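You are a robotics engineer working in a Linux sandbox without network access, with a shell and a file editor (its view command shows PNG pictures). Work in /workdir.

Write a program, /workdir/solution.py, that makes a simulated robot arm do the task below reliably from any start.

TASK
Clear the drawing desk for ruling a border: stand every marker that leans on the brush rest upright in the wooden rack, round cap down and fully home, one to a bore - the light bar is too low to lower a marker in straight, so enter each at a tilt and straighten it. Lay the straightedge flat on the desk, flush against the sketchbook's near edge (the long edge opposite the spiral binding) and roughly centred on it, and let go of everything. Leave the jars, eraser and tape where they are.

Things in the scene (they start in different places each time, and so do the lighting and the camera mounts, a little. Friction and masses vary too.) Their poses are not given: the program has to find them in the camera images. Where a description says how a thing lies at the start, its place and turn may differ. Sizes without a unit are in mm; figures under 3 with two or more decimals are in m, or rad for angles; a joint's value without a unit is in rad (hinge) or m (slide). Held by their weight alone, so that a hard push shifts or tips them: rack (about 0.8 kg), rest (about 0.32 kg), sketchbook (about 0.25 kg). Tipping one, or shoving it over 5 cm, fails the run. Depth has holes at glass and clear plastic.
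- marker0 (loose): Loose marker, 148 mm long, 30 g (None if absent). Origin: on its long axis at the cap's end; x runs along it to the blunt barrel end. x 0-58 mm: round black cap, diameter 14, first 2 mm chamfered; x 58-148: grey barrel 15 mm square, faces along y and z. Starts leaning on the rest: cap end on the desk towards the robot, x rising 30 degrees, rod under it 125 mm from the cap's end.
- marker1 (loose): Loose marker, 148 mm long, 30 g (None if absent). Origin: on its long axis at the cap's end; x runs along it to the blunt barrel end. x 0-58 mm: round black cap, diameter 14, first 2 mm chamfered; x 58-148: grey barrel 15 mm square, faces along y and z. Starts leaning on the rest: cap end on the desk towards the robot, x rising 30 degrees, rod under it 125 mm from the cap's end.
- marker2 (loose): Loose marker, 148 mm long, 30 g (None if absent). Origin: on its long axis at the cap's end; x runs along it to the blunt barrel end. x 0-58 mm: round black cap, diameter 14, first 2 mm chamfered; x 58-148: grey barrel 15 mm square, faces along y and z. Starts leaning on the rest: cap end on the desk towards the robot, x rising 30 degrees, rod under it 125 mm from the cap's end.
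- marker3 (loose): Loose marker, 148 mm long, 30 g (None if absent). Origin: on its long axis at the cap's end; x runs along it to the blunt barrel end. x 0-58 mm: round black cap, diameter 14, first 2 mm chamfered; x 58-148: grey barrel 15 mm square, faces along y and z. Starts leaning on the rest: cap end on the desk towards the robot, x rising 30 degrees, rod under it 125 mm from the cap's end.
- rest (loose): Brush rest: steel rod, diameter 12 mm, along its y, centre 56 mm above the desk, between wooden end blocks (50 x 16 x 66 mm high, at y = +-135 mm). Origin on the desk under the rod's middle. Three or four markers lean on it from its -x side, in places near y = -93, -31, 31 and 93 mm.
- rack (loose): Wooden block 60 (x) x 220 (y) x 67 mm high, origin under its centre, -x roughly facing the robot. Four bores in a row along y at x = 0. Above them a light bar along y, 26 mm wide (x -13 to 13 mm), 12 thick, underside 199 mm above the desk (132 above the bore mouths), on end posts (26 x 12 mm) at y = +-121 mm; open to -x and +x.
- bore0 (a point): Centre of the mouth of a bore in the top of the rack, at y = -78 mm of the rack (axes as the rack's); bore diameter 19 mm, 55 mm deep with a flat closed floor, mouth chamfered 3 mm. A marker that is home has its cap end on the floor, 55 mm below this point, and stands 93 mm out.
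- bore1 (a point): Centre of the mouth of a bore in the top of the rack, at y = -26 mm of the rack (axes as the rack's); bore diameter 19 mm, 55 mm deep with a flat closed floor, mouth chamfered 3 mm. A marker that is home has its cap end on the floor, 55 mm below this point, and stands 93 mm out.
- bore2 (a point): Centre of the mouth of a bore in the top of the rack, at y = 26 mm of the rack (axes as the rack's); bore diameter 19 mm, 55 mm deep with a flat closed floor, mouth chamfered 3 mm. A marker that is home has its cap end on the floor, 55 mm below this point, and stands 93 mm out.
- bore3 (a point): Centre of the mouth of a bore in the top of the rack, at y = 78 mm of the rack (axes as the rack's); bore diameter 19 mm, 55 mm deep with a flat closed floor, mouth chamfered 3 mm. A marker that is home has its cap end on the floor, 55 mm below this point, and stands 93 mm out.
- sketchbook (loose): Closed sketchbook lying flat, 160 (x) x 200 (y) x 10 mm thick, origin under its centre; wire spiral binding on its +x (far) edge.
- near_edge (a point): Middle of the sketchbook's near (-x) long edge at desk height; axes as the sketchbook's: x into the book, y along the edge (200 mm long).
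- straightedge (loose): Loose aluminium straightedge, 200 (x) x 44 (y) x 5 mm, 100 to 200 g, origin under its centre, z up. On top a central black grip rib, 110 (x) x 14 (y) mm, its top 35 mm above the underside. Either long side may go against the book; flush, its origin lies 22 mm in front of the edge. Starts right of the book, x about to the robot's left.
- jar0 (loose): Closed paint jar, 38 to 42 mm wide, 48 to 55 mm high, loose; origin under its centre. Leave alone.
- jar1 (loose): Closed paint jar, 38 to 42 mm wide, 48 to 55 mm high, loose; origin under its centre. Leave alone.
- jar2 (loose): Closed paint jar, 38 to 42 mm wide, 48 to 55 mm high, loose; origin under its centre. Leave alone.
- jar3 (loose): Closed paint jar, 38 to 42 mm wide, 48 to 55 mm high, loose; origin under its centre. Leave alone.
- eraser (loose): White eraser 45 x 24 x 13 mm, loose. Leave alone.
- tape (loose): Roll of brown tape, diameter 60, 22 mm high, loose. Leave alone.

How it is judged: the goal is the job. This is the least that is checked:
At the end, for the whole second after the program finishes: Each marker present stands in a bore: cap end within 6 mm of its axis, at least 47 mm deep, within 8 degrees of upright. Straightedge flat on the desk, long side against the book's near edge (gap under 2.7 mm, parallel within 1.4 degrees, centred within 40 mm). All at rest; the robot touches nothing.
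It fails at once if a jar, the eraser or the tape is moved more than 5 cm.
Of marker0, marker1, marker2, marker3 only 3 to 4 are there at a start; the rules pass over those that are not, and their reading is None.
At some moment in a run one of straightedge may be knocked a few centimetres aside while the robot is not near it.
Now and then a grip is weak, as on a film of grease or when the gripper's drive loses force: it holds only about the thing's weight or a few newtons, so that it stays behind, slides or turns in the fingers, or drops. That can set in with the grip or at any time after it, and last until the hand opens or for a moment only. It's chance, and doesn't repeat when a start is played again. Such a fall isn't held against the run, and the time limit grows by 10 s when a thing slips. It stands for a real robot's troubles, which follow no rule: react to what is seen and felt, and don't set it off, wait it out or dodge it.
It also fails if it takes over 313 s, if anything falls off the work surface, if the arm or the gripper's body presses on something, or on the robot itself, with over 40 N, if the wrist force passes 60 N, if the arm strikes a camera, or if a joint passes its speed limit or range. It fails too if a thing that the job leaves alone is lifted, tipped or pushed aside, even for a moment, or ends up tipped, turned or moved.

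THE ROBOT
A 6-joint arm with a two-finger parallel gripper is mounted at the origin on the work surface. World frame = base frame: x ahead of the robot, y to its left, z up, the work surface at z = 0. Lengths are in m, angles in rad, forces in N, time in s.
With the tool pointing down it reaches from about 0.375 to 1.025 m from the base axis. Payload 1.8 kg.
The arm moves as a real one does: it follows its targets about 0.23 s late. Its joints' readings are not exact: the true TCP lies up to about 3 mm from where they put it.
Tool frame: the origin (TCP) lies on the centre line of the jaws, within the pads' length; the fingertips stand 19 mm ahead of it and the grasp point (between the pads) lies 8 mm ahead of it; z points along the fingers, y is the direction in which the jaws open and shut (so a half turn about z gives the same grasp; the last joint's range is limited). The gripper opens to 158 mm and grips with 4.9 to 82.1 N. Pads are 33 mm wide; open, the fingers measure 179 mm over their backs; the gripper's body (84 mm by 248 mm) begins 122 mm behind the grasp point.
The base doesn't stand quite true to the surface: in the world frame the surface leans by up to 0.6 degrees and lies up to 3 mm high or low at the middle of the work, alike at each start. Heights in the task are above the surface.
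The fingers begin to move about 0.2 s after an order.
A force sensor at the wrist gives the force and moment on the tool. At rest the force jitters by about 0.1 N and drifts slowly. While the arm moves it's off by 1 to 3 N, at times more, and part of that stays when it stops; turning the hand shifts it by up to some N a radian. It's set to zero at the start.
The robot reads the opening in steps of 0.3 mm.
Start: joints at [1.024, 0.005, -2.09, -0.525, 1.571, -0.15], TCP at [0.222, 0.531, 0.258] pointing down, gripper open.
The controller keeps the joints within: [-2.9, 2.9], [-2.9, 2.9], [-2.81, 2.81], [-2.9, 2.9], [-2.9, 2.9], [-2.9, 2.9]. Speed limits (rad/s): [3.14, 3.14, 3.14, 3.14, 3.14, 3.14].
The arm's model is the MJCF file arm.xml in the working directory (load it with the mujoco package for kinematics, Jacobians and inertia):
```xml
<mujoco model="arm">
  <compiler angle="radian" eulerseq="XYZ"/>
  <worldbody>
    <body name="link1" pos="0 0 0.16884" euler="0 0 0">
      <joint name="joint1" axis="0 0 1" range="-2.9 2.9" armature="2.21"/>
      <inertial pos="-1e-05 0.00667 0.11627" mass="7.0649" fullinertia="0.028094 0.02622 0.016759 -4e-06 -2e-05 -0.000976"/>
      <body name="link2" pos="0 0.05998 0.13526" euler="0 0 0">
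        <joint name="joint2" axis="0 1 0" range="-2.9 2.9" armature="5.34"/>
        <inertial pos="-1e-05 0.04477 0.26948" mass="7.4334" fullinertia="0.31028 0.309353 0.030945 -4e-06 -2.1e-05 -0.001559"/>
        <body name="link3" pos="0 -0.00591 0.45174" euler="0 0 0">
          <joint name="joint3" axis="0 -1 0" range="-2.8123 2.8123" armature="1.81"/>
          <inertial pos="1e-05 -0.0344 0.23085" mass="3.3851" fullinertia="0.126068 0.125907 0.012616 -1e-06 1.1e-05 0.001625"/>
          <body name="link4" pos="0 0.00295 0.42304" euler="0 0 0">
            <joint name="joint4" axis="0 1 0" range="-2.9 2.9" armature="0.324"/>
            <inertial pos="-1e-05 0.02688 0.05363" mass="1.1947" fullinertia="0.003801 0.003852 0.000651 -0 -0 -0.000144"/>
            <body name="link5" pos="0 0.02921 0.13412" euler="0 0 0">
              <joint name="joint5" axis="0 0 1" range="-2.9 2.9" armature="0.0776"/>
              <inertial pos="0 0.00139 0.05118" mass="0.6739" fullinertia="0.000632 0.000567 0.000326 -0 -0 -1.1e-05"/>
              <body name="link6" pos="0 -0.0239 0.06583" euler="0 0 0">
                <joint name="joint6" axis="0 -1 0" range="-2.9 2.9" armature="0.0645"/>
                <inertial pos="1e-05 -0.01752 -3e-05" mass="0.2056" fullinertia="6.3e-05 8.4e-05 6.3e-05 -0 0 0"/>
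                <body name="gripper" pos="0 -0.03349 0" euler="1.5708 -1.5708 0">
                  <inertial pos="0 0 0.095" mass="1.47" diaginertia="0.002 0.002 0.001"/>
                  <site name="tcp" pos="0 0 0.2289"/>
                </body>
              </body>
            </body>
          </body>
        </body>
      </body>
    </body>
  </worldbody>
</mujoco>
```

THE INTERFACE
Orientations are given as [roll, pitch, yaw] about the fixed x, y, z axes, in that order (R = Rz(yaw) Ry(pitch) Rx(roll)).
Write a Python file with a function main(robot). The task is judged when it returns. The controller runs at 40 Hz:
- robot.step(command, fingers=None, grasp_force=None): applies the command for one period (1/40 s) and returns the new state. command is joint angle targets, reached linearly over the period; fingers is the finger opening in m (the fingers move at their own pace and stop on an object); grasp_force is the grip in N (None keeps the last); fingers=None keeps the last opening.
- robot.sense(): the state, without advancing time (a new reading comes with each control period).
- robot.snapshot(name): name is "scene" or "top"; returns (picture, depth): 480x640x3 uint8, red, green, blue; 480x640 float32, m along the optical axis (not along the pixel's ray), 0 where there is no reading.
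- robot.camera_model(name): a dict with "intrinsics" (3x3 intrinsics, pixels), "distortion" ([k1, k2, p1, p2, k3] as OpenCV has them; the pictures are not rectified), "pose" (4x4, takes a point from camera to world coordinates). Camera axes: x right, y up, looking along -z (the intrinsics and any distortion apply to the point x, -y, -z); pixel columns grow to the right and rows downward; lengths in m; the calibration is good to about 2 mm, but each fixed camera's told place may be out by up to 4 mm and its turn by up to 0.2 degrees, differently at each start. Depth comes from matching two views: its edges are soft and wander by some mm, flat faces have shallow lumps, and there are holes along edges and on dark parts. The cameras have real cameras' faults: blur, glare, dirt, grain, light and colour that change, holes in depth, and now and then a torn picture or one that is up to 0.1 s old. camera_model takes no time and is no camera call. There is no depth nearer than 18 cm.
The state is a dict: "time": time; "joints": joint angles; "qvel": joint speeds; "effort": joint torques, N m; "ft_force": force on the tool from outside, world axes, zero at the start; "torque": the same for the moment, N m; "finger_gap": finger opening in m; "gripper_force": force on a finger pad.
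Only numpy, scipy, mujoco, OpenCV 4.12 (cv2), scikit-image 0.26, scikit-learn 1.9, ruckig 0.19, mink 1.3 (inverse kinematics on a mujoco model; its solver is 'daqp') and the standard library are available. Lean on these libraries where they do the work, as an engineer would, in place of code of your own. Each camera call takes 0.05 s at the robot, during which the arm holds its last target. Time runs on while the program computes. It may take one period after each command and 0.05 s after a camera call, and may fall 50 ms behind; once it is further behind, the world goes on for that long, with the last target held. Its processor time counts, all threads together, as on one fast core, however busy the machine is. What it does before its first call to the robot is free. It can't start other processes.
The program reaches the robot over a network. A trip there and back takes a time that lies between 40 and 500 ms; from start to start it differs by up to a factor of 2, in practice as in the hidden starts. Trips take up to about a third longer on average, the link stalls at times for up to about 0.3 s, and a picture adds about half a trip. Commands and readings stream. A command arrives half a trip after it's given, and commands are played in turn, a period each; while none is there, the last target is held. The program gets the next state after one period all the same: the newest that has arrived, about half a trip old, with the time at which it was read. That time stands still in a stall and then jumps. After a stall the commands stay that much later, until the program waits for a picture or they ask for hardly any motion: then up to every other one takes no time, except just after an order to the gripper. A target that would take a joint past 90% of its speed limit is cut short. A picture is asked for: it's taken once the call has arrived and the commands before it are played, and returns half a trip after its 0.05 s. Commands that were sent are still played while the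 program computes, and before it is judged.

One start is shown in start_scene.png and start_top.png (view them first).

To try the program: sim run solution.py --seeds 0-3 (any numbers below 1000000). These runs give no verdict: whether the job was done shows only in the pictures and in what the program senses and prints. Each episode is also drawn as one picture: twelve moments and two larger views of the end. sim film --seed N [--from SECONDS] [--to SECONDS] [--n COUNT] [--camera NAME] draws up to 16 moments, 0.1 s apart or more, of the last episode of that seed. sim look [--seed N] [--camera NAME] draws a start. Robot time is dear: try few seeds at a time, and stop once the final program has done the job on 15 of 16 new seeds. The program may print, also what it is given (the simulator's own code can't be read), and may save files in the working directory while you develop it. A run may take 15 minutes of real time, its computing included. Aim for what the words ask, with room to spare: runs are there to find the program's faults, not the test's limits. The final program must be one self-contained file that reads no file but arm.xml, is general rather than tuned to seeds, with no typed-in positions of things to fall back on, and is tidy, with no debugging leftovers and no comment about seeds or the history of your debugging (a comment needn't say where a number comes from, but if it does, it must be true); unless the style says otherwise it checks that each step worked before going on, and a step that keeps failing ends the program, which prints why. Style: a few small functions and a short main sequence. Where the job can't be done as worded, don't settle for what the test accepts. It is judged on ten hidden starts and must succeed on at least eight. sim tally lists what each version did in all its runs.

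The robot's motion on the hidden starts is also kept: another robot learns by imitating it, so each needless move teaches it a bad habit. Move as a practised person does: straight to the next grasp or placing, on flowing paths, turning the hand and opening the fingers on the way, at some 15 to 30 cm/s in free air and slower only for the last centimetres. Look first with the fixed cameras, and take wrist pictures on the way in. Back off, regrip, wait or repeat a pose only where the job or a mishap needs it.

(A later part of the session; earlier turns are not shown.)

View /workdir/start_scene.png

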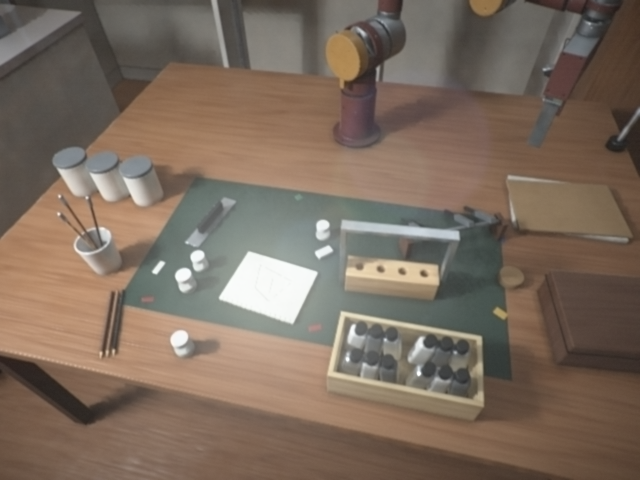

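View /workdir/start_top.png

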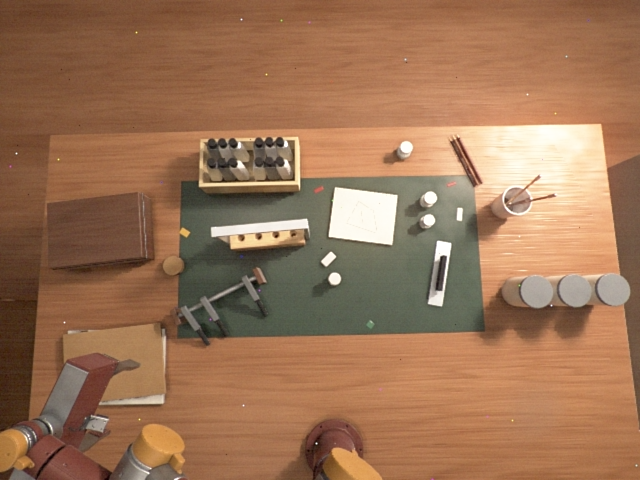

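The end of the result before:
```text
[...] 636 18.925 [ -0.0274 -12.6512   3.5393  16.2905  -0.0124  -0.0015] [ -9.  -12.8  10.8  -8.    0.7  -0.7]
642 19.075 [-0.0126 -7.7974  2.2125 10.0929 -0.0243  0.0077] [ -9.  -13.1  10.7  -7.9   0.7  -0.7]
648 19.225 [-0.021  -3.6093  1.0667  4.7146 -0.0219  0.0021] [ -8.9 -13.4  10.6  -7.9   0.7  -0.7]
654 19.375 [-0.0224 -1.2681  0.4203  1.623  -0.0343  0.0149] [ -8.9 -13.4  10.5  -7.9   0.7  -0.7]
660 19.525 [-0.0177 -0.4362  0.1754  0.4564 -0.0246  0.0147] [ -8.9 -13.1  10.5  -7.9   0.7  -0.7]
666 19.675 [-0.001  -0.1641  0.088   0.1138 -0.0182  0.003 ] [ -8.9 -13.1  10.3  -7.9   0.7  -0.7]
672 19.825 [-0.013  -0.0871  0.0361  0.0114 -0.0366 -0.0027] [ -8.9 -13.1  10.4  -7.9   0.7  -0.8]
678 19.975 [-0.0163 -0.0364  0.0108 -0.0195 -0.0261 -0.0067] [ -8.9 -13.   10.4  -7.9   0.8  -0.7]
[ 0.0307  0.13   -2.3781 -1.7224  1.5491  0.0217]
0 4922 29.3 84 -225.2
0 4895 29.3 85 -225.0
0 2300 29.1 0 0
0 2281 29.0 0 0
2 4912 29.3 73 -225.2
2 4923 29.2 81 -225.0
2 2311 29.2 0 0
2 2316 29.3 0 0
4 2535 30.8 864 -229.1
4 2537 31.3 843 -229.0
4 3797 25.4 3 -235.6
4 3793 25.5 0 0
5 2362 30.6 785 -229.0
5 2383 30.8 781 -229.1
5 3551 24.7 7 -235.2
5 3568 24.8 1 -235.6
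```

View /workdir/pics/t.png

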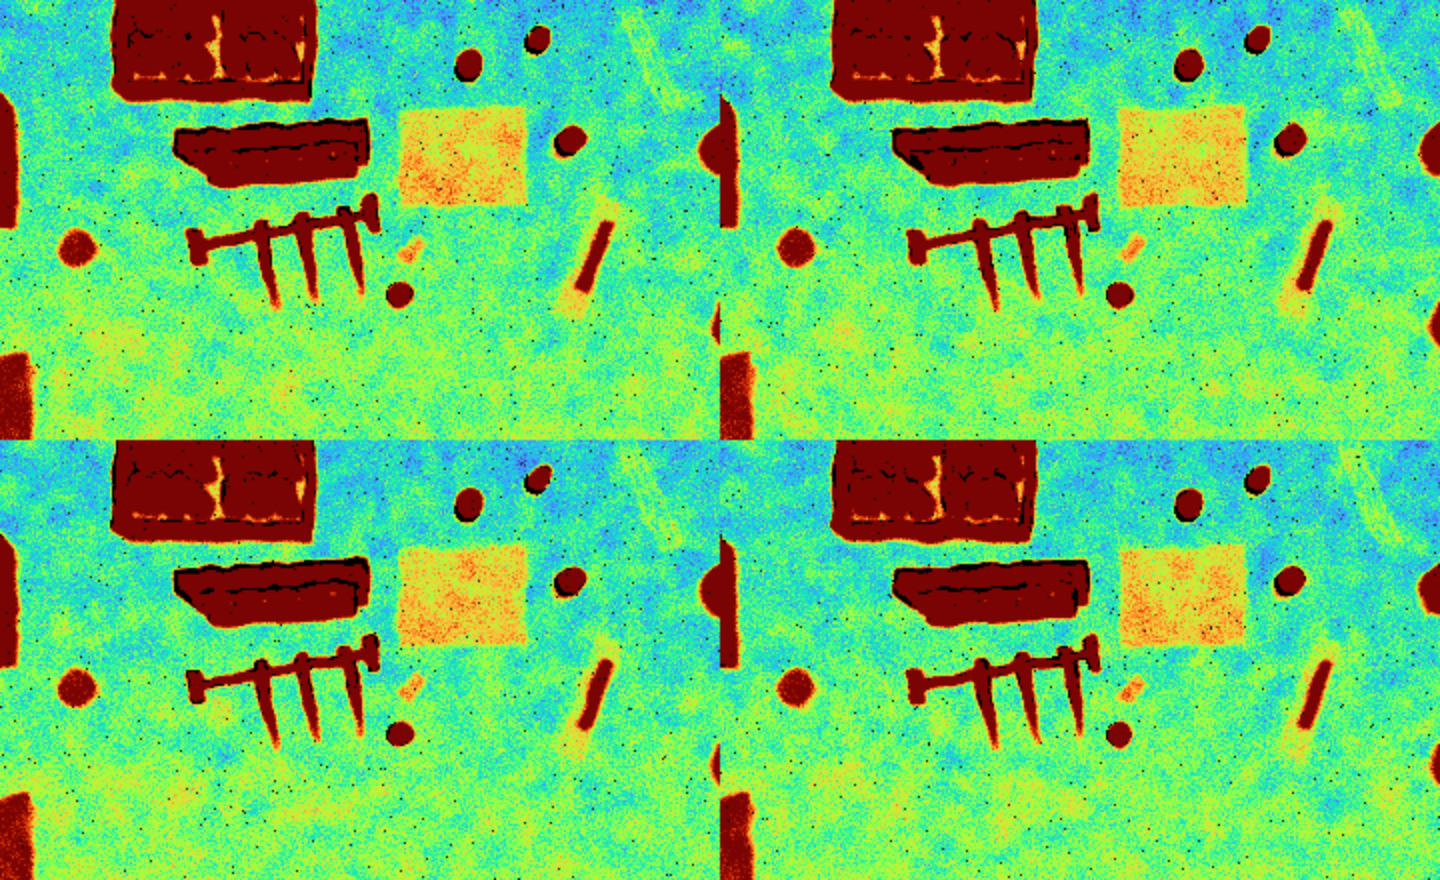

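```bash
cd /workdir; cat > p1_geo.py <<'E'
"""Stand the markers in the rack and lay the straightedge against the sketchbook.

Poses are 4x4 matrices in the desk frame (the world frame levelled so that the desk is z = 0),
lengths are in m. A "hand" pose is the tool frame moved to the grasp point.
"""
from dataclasses import dataclass
from itertools import product

import cv2
import mink
import mujoco
import numpy as np
from scipy import ndimage
from scipy.optimize import least_squares
from scipy.signal import find_peaks
from scipy.spatial import cKDTree
from scipy.spatial.transform import Rotation, Slerp

cv2.setNumThreads(1)
DEG = np.pi / 180


class Mishap(Exception):
    """A step did not work; the scene has to be looked at again."""


# ---------------------------------------------------------------- geometry

def at(x=0.0, y=0.0, z=0.0, yaw=0.0):
    c, s = np.cos(yaw), np.sin(yaw)
    return np.array([[c, -s, 0, x], [s, c, 0, y], [0, 0, 1, z], [0, 0, 0, 1.0]])


def pitched(angle):
    """A turn about y that raises the x axis by angle."""
    c, s = np.cos(angle), np.sin(angle)
    return np.array([[c, 0, -s, 0], [0, 1, 0, 0], [s, 0, c, 0], [0, 0, 0, 1.0]])


def carry(pose, points):
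    return np.asarray(points) @ pose[:3, :3].T + pose[:3, 3]


def yaw_of(pose):
    return np.arctan2(-pose[0, 1], pose[1, 1])


def box(x, y, z):
    return np.array(list(product(x, y, z))) / 1000


def cylinder(axis, ends, radius, centre=(0, 0, 0)):
    turn = np.arange(16) * np.pi / 8
    rings = [(end, radius * np.cos(a), radius * np.sin(a)) for end in ends for a in turn]
    return (np.roll(rings, axis, axis=1) + centre) / 1000


inv = np.linalg.inv

# Shapes: lists of convex parts, written in mm.
RACK = [box((-30, 30), (-110, 110), (0, 67)), box((-13, 13), (-127, 127), (199, 211))]
REST = [cylinder(1, (-127, 127), 6, (0, 0, 56)),
        box((-25, 25), (-143, -127), (0, 66)), box((-25, 25), (127, 143), (0, 66))]
MARKER = [cylinder(0, (0.5, 58), 7), box((58, 148), (-7.5, 7.5), (-7.5, 7.5))]
BOOK = [box((-80, 80), (-100, 100), (0, 10))]
RULER = [box((-100, 100), (-22, 22), (0, 5)), box((-55, 55), (-7, 7), (5, 35))]
BORE_Y = (-0.078, -0.026, 0.026, 0.078)
RACK_TOP = 0.067
# A marker's pose on the rest, in a frame on the desk under the rod.
LEANING = at(z=0.056) @ pitched(30 * DEG) @ at(x=-0.125, z=0.0135)

E
cat > p2_see.py <<'E'

# ---------------------------------------------------------------- cameras

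WINDOW = np.array([[0.15, -0.66], [0.95, 0.66]])    # the part of the desk that is searched
CELL = 0.004
GRID = tuple(np.round((WINDOW[1] - WINDOW[0]) / CELL).astype(int))


class Camera:
    def __init__(self, robot, name):
        model = robot.camera_model(name)
        self.robot, self.name = robot, name
        self.matrix, self.distortion = np.array(model["intrinsics"]), np.array(model["distortion"])
        self.pose = np.array(model["pose"]) @ np.diag([1.0, -1, -1, 1])
        nodes = np.mgrid[:120, :160][::-1].transpose(1, 2, 0) * 4.0 + 1.5
        flat = cv2.undistortPoints(nodes.reshape(-1, 1, 2), self.matrix, self.distortion)
        flat = cv2.resize(flat.reshape(120, 160, 2).astype(np.float32), (640, 480))
        self.rays = np.dstack([flat, np.ones((480, 640), np.float32)])

    def project(self, points):
        """Pixels and depths of points."""
        local = (points - self.pose[:3, 3]) @ self.pose[:3, :3]
        x, y = local[..., 0] / local[..., 2], local[..., 1] / local[..., 2]
        k1, k2, p1, p2, k3 = self.distortion
        r2 = x * x + y * y
        gain = 1 + r2 * (k1 + r2 * (k2 + r2 * k3))
        bent = np.stack([x * gain + 2 * p1 * x * y + p2 * (r2 + 2 * x * x),
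                         y * gain + 2 * p2 * x * y + p1 * (r2 + 2 * y * y)], -1)
        return bent * np.diag(self.matrix)[:2] + self.matrix[:2, 2], local[..., 2]

    def look(self):
        picture, depth = self.robot.snapshot(self.name)
        return View(self, picture.astype(np.float32), depth)


def sample(image, pixels, method=cv2.INTER_LINEAR):
    grid = pixels.reshape(-1, pixels.shape[-2], 2).astype(np.float32)
    return cv2.remap(image, grid, None, method).reshape(pixels.shape[:-1] + image.shape[2:])


@dataclass
class View:
    camera: Camera
    picture: np.ndarray
    depth: np.ndarray

    def cloud(self, ceiling=0.23):
        """The measured points above the searched part of the desk."""
        points = cv2.transform(self.camera.rays * self.depth[..., None], self.camera.pose[:3])
        inside = cv2.inRange(points, (*WINDOW[0] + 1e-4, -0.03), (*WINDOW[1] - 1e-4, ceiling))
        return points.reshape(-1, 3)[np.flatnonzero(inside)]

    def behind(self, points):
        """How far behind each point the seen surface lies; NaN where there is no reading."""
        pixels, depth = self.camera.project(points)
        seen = sample(self.depth, pixels, cv2.INTER_NEAREST)
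        return np.where(seen > 0, seen - depth, np.nan)


def desk_plane(view):
    """The desk's height and slopes, as a pose at the middle of the searched window."""
    middle = WINDOW.mean(axis=0)
    points = view.cloud(0.03)[::7].astype(float)
    terms = np.c_[points[:, :2] - middle, np.ones(len(points))]
    plane = np.array([0, 0, np.median(points[:, 2])])
    for band in (0.01, 0.006, 0.005):
        near = np.abs(terms @ plane - points[:, 2]) < band
        plane = np.linalg.lstsq(terms[near], points[near, 2], rcond=None)[0]
    return plane


def levelling(plane):
    """The small motion that takes a plane (slope x, slope y, height) to z = 0."""
    middle, turn = WINDOW.mean(axis=0), np.eye(4)
    turn[:3, :3] = Rotation.from_rotvec([-plane[1], plane[0], 0]).as_matrix()
    return at(*middle) @ turn @ at(*-middle, -plane[2])


# ---------------------------------------------------------------- finding things

def height_map(views):
    """The highest point seen in each cell of the desk; NaN where none is."""
    heights = np.full(GRID[0] * GRID[1], -1, np.float32)
    for view in views:
        points = view.cloud()
        row, column = ((points[:, :2] - WINDOW[0]) / CELL).astype(int).T
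        np.maximum.at(heights, row * GRID[1] + column, points[:, 2])
    return np.where(heights > -1, heights, np.nan).reshape(GRID)


def footprint_distance(parts, x, y):
    """Signed distance from the parts' plan view."""
    return np.min([np.maximum(np.abs(x - part[:, 0].mean()) - np.ptp(part[:, 0]) / 2,
                              np.abs(y - part[:, 1].mean()) - np.ptp(part[:, 1]) / 2) for part in parts], axis=0)


def match(solid, free, parts, yaws):
    """The pose whose footprint lies best on solid cells amid free ones, and its score (0 to 1)."""
    half = int((max(np.linalg.norm(part[:, :2], axis=1).max() for part in parts) + 0.022) / CELL)
    x, y = np.mgrid[-half:half + 1, -half:half + 1].astype(np.float32) * CELL
    maps = [np.pad(m.astype(np.float32), half) for m in (solid, free)]

    def best(maps, yaws):
        found = []
        for yaw in yaws:
            c, s = np.cos(yaw), np.sin(yaw)
            distance = footprint_distance(parts, c * x + s * y, c * y - s * x)
            kernels = (np.clip(0.5 - distance / CELL, 0, 1), np.clip(2 - np.abs(distance - 0.012) / CELL, 0, 1))
            inside, around = (cv2.matchTemplate(m, (k / k.sum()).astype(np.float32), cv2.TM_CCORR)
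                              for m, k in zip(maps, kernels))
            _, score, _, (column, row) = cv2.minMaxLoc(inside * around)
            found.append((score, yaw, row, column))
        return max(found)

    _, yaw, row0, column0 = best(maps, yaws)
    row0, column0, size = max(row0 - 3, 0), max(column0 - 3, 0), 2 * half + 7
    score, yaw, row, column = best([m[row0:row0 + size, column0:column0 + size] for m in maps],
                                   yaw + np.arange(-5, 6) * DEG)
    return at(*WINDOW[0] + (np.array([row0 + row, column0 + column]) + 0.5) * CELL, yaw=yaw), score


def locate(name, heights, parts, band, floor, yaw_span):
    """Rough pose of a thing whose top lies in a band of heights, with nothing above floor around it."""
    pose, score = match((heights > band[0]) & (heights < band[1]), ~(heights > floor), parts,
                        np.arange(-yaw_span, yaw_span + 1, 8) * DEG)
    if score < 0.4:
        raise Mishap(f"the {name} is not to be seen")
    return pose


def edge_marks(view, parts, pose, reach):
    """Finds the colour edge next to each stretch of the parts' outlines.

    Returns the stretches' middles (in the thing's frame), their normals in the picture,
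    the edges' places along those normals (pixels) and weights.
    """
    stretches = []
    for part in parts:
        pixels = view.camera.project(carry(pose, part))[0]
        hull = cv2.convexHull(pixels.astype(np.float32), returnPoints=False)[:, 0]
        for a, b in zip(hull, np.roll(hull, -1)):
            length = np.linalg.norm(pixels[b] - pixels[a])
            if length > 3.5:
                count = int(np.ceil(length / 9))
                shares = np.linspace(1.2 / length, 1 - 1.2 / length, 5 * count)
                stretches.extend((part[a] + shares[:, None] * (part[b] - part[a])).reshape(count, 5, 3))
    stretches = np.array(stretches)
    pixels = view.camera.project(carry(pose, stretches))[0]
    normals = (pixels[:, -1] - pixels[:, 0]) @ [[0, -1], [1, 0]]
    normals /= np.linalg.norm(normals, axis=1, keepdims=True)
    offsets = np.arange(-reach - 1, reach + 1.01, 0.25)
    profiles = sample(view.picture, pixels[:, :, None] + offsets[:, None] * normals[:, None, None]).mean(axis=1)
    slopes = np.linalg.norm(ndimage.gaussian_filter1d(profiles, 2, axis=1, order=1), axis=2)[:, 3:-3] * 4
    offsets = offsets[3:-3]
    is_peak = (slopes[:, 1:-1] >= slopes[:, :-2]) & (slopes[:, 1:-1] > slopes[:, 2:])
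    merit = is_peak * slopes[:, 1:-1] * np.exp(-(offsets[1:-1] / reach) ** 2)
    rows, peak = np.arange(len(slopes)), merit.argmax(axis=1) + 1
    before, top, after = (slopes[rows, peak + i] for i in (-1, 0, 1))
    offset = offsets[peak] + 0.125 * np.clip((before - after) / (before - 2 * top + after - 1e-6), -1, 1)
    hidden = (view.behind(carry(pose, stretches)) < -0.03).any(axis=1)
    weights = np.clip((top - 4) / 16, 0, 1) * is_peak.any(axis=1) * ~hidden
    return stretches[:, 2], normals, (pixels[:, 2] * normals).sum(axis=1) + offset, weights


def fit_outline(views, parts, pose_of, spread):
    """The parameters, zero give or take spread, with which pose_of puts the parts on the pictures' edges."""
    spread = np.array(spread)
    scaled = np.zeros(len(spread))

    def misfit(scaled):
        pose = pose_of(scaled * spread)
        return np.concatenate([scaled / 2] + [
            weights * ((view.camera.project(carry(pose, middles))[0] * normals).sum(axis=1) - places)
            for view, (middles, normals, places, weights) in zip(views, marks)])

    for reach in (2.5, 1.5):
        marks = [edge_marks(view, parts, pose_of(scaled * spread), reach) for view in views]
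        scaled = least_squares(misfit, scaled, loss="cauchy", f_scale=reach / 3, xtol=0.01, ftol=1e-3).x
    return scaled * spread


def refine(views, parts, pose, spread=0.004):
    """Improves the pose of a thing that stands on the desk."""
    def pose_of(shift):
        return pose @ at(shift[0], shift[1], yaw=shift[2])
    return pose_of(fit_outline(views, parts, pose_of, (spread, spread, 8 * spread)))


def leaning_markers(top, rest):
    """Poses of the markers that lean on the rest."""
    along = np.linspace(0.03, 0.105, 16)
    back = carry(LEANING, np.c_[along, 0 * along, 0 * along + 0.007])
    places, yaws = np.arange(-0.12, 0.12, 0.002), np.arange(-12, 13, 2) * DEG
    lines = np.array([carry(at(yaw=yaw), back) for yaw in yaws]) + (places[:, None] * [0, 1, 0])[:, None, None]
    errors = np.nan_to_num(top.behind(carry(rest, lines)), nan=0.012)
    scores = np.exp(-(errors / 0.014) ** 2).mean(axis=2)
    markers = []
    for i in find_peaks(ndimage.gaussian_filter1d(scores.max(axis=1), 1), height=0.55, distance=10)[0]:
        foot = rest @ at(y=places[i], yaw=yaws[scores[i].argmax()])

        def pose_of(shift):
            return foot @ at(shift[0], shift[1], yaw=shift[2]) @ LEANING
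        markers.append(pose_of(fit_outline([top], MARKER, pose_of, (0.001, 0.004, 4 * DEG))))
    return markers

E
cat > t1.py <<'E'
import time,pickle,glob,sys
exec(open('p1_geo.py').read()+open('p2_see.py').read())
np.set_printoptions(precision=1,suppress=True,linewidth=170)
class Fake:
    def __init__(s,d):s.d=d
    def camera_model(s,n):return s.d[n+'_m']
    def snapshot(s,n):return s.d[n][0]
def draw(view,things,c,half=(75,55),k=4):
    u=view.camera.project(np.array(c))[0].round().astype(int)-half
    im=cv2.resize(cv2.getRectSubPix(view.picture,(2*half[0],2*half[1]),(u[0]+half[0]-.5,u[1]+half[1]-.5))[...,::-1],None,fx=k,fy=k,interpolation=cv2.INTER_CUBIC).clip(0,255).astype(np.uint8).copy()
    for parts,pose in things:
        for p in parts:
            px=(view.camera.project(carry(pose,p))[0]-u+.5)*k-.5
            cv2.polylines(im,[(cv2.convexHull(px.astype(np.float32))*16).astype(np.int32)],True,(0,0,255),1,cv2.LINE_AA,4)
    return im
BORES=[cylinder(2,(67,67),12.5,(0,y*1000,0)) for y in BORE_Y]
def dd(a,b):
    d=inv(a)@b;return np.r_[d[:2,3]*1000,yaw_of(d)/DEG]
if __name__=='__main__':
  o=[];o2=[];m0=match;sc=[]
  def match(*a):
    r=m0(*a);sc.append(round(r[1],2));return r
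  for f in sorted(glob.glob('data/g_*')):
    r=Fake(pickle.load(open(f,'rb')));t=time.process_time();sc.clear()
    top,scene=V=[Camera(r,n).look() for n in('top','scene')]
    for v in V:v.camera.pose=levelling(desk_plane(v))@v.camera.pose
    t1=time.process_time()
    H=height_map([top])
    rack0=locate('rack',H,RACK[1:],(.19,.225),.15,24)
    rest0=locate('rest',H,REST,(.045,.095),.035,48)
    book0=locate('book',H,BOOK,(.006,.018),.006,24)
    rul0=locate('r',H,RULER[1:],(.022,.042),.018,88)
    t2=time.process_time()
    rack=refine([top],RACK,rack0);rs=refine([scene],RACK,refine([scene],RACK,rack,.008))
    scene.camera.pose=at(*(rack-rs)[:2,3])@scene.camera.pose
    rest=refine([top],REST,rest0);book=refine(V,BOOK,book0);rul=refine(V,RULER,rul0)
    ms=leaning_markers(top,rest);t3=time.process_time()
    print(sc,'t',np.array([t1-t,t2-t1,t3-t2])*1000,'rack',rack[:2,3]*1000,dd(rack0,rack),dd(rack,rs),'rest',dd(rest0,rest))
    print('    book',dd(book0,book),dd(refine([top],BOOK,book),refine([scene],BOOK,book)),'rul',dd(rul0,rul),dd(refine([top],RULER,rul),refine([scene],RULER,rul)),[dd(rest,m@inv(LEANING)) for m in ms])
    th=[(RACK+BORES,rack),(REST,rest),(BOOK,book),(RULER,rul)]+[(MARKER,m) for m in ms]
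    o.append(draw(top,th,rest[:3,3]+[-.03,0,.05],(60,42)));o2.append(draw(scene,th,rack[:3,3]+[0,0,.1],(60,48)))
  for n,a in(('all',o),('alls',o2)):cv2.imwrite('pics/%s.png'%n,np.vstack([np.hstack(a[i:i+4]) for i in range(0,16,4)]))
E
OPENBLAS_NUM_THREADS=1 python t1.py
```

View /workdir/pics/all.png

View /workdir/pics/alls.png

```text
[0.81, 0.57, 0.85, 0.92] t [ 26.7 155.6  35.6] rack [688.6 129.8] [ 0.2 -4.3  0.1] [-5.1  3.3 -0.1] rest [ 6.8 -1.5  0.1]
    book [ 0.5 -3.1 -0.1] [-0.5 -2.   0.2] rul [ 1.2 -1.6  2. ] [ 1.6 -3.6  0.6] []
[0.78, 0.76, 0.89, 0.88] t [ 21.  150.   54.2] rack [696.7  84. ] [-3.3 -2.  -0.1] [-3.5  3.4 -0.5] rest [-0.1 -1.6 -0.8]
    book [ 1.3  1.  -1.6] [-1.8  0.   0.2] rul [0.3 2.1 0.9] [-1.3  1.1  0.2] [array([  0.4, -90.6,  -0.6]), array([ -0.4, -28.2,   0.1]), array([-0.3, 34.4,  1.2]), array([-0.3, 94.2,  1. ])]
[0.77, 0.7, 0.9, 0.78] t [ 21.6 158.6  47.7] rack [679.7 116.6] [-0.3 -1.4  0.5] [ 7.6 -0.1 -0. ] rest [-1.7 -1.5  0.3]
    book [ 0.2 -0.4  1.1] [-0.4 -1.9 -0.2] rul [4.8 2.4 2.4] [ 1.2  3.1 -0.2] [array([ -0.3, -88.6,   1. ]), array([ -0.3, -37.6,   0.2]), array([ 0.5, 87.8,  1.4])]
[0.8, 0.71, 0.85, 0.87] t [ 19.  156.9  52.8] rack [692.8 106.4] [ 0.3 -3.6  0.1] [ 1.6 -6.7 -0.2] rest [ 1.1 -1.2 -0. ]
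    book [ 1.3 -0.4 -0.7] [-3.4 -0.4  0.2] rul [ 2.  -0.6  1. ] [0.2 1.8 0.6] [array([ -0.1, -98. ,   0.8]), array([ -0.7, -27.1,   0.5]), array([-0.1, 30.9,  1. ]), array([-0.3, 91.7,  1.6])]
[0.84, 0.68, 0.87, 0.82] t [ 17.9 150.9  56.2] rack [655.7  44.6] [-0.4 -1.4  0.2] [ 1.5 -1.8  0.5] rest [ 0.9 -1.8 -0.3]
    book [-2.6  0.4 -0.1] [-1.2 -0.7  0.3] rul [-1.2 -0.6 -0.8] [-3.4 -1.8  0.4] [array([ -0.4, -85.6,   1.5]), array([ -0.4, -24.8,  -0.1]), array([-0.2, 30. , -4.6]), array([ 0.2, 91.6,  2.2])]
[0.81, 0.73, 0.91, 0.78] t [ 20.6 157.7  52. ] rack [689.4  66.1] [-2.6  0.2 -0.1] [-0.   2.5  0. ] rest [ 0.1 -2.6 -0.1]
    book [-1.8  1.6 -0.6] [-5.7  0.8 -0.2] rul [-4.4  0.  -0.4] [-1.3  0.8  0.6] [array([ -0.1, -93. ,  -0.8]), array([ -0.1, -30.7,   0.4]), array([-0.1, 35.7,  0.2])]
[0.83, 0.6, 0.89, 0.93] t [ 19.1 156.1  35.4] rack [601.   12.4] [ 0.9 -1.6 -0.7] [3.1 1.5 0.1] rest [-3.7 -1.4  0.3]
    book [-1.8 -2.6 -0.4] [-0.4 -1.  -0.1] rul [-1.4  0.4  0.4] [ 1.5  0.5 -0.2] []
[0.77, 0.74, 0.88, 0.81] t [ 29.1 152.7  48.9] rack [710.3  20. ] [-1.7  2.   0.1] [-2.5  1.3  0.7] rest [ 1.5 -0.6  0. ]
    book [-1.6 -0.9 -0.3] [-0.5 -2.6 -0.3] rul [ 0.3 -1.8  2.4] [ 0.3 -2.9 -0.5] [array([  0.2, -27.3,  -1.3]), array([-0.6, 36.7, -0.6]), array([-0.4, 99.5,  0.3])]
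[0.81, 0.77, 0.88, 0.84] t [ 18.7 150.5  53. ] rack [704.9  74.8] [ 0.5 -3.3 -0.6] [-10.8   2.1   0. ] rest [ 1.8 -0.5 -0.3]
    book [-1.9 -2.6 -1.9] [ 2.4  1.7 -0.3] rul [ 1.8 -0.4  1.8] [ 5.3 -1.1 -0.6] [array([ -0.4, -25.8,   0.4]), array([-0.3, 35.6,  4.4]), array([-0.5, 97.8, -0.6])]
[0.83, 0.72, 0.89, 0.83] t [ 26.2 161.5  53.7] rack [608.9 145.4] [ 0.9 -0.7 -0.3] [-3.1  1.3  0.1] rest [-1.6 -1.5  0.1]
    book [ 1.8 -0.5  1.2] [ 0.3 -2.   0.2] rul [ 1.1 -1.6 -2.9] [ 0.1 -3.   0.3] [array([ -0.1, -92.5,   0.4]), array([ -0.7, -34. ,   0.1]), array([ 0.7, 32.9,  0. ]), array([-0.3, 89.7,  0.3])]
[0.78, 0.75, 0.87, 0.8] t [ 22.2 157.   50.8] rack [632.4  93.2] [ 0.4 -0.8 -1.1] [3.1 3.8 0.4] rest [ 2.1 -0.1  0.2]
    book [-0.4 -0.8 -1.1] [-2.6  0.2  0. ] rul [ 0.  -0.5  0.7] [-0.1  2.4  1.8] [array([ -0.2, -28. ,  -0.7]), array([ 0.8, 34.4,  0.3]), array([-0.1, 97.5, -0.2])]
[0.83, 0.73, 0.87, 0.85] t [ 19.4 158.3  49.7] rack [685.5  38.6] [1.5 0.6 1.1] [ 1.3 -1.   0.1] rest [-0.4  1.1 -0.2]
    book [-2.3 -3.3  0.3] [-0.4 -0.   0. ] rul [-0.4 -2.3  0.8] [-1.8  0.3  0. ] [array([ -0. , -90.2,   2.3]), array([  0.6, -33.2,  -0.4]), array([ 0.2, 90.7,  0.2])]
[0.77, 0.6, 0.89, 0.84] t [ 18.8 158.   33.8] rack [674.6  97.2] [-1.4 -0.8 -0.4] [ 0.3 -1.4 -0.1] rest [-2.  2. -0.]
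    book [1.4 1.2 1.7] [-0.6 -0.8  0. ] rul [-1.  -1.5 -1. ] [-1.1  0.5 -0.3] []
[0.84, 0.71, 0.9, 0.84] t [ 20.7 154.3  54.3] rack [602.8 218.6] [-1.4 -3.4 -0.6] [ 1.9 -1.9  0.3] rest [-2.9 -2.4 -0. ]
    book [-3.6  0.7 -0.5] [-1.7  0.1  0.2] rul [ 0.1  2.2 -0.4] [-5.4 -0.4  1.4] [array([ -4. , -85.5,   3.3]), array([  0.3, -32.4,  -2.2]), array([ 0.1, 40.2,  3.9]), array([ 0.2, 99.8,  0.2])]
[0.81, 0.75, 0.91, 0.86] t [ 18.3 154.   48.2] rack [652.9   3.9] [ 0.6 -2.2 -0.5] [-1.4 -0.2  0. ] rest [0.4 0.3 0.3]
    book [-3.8 -0.2 -0.1] [-0.4  0.1  0.3] rul [ 0.5 -1.1 -1.2] [0.8 0.7 0.2] [array([  0.1, -26.5,   1.9]), array([-2.8, 34.6,  1.9]), array([-2.2, 99. , -0.6])]
[0.82, 0.77, 0.88, 0.82] t [ 22.7 152.6  53.9] rack [648.5 126.8] [ 0.4 -3.2  0.1] [-5.6 -0.4  0. ] rest [ 0.5 -0.1  0.9]
    book [-3.4 -1.8  0.6] [-4.  -1.4  0.2] rul [ 0.5 -4.2  0.7] [-1.5 -1.  -0. ] [array([  4.5, -84.9,   3.6]), array([ -0.1, -29.8,   3.7]), array([-0.1, 27.6,  0.4]), array([-0.1, 97.5, -0.5])]
```

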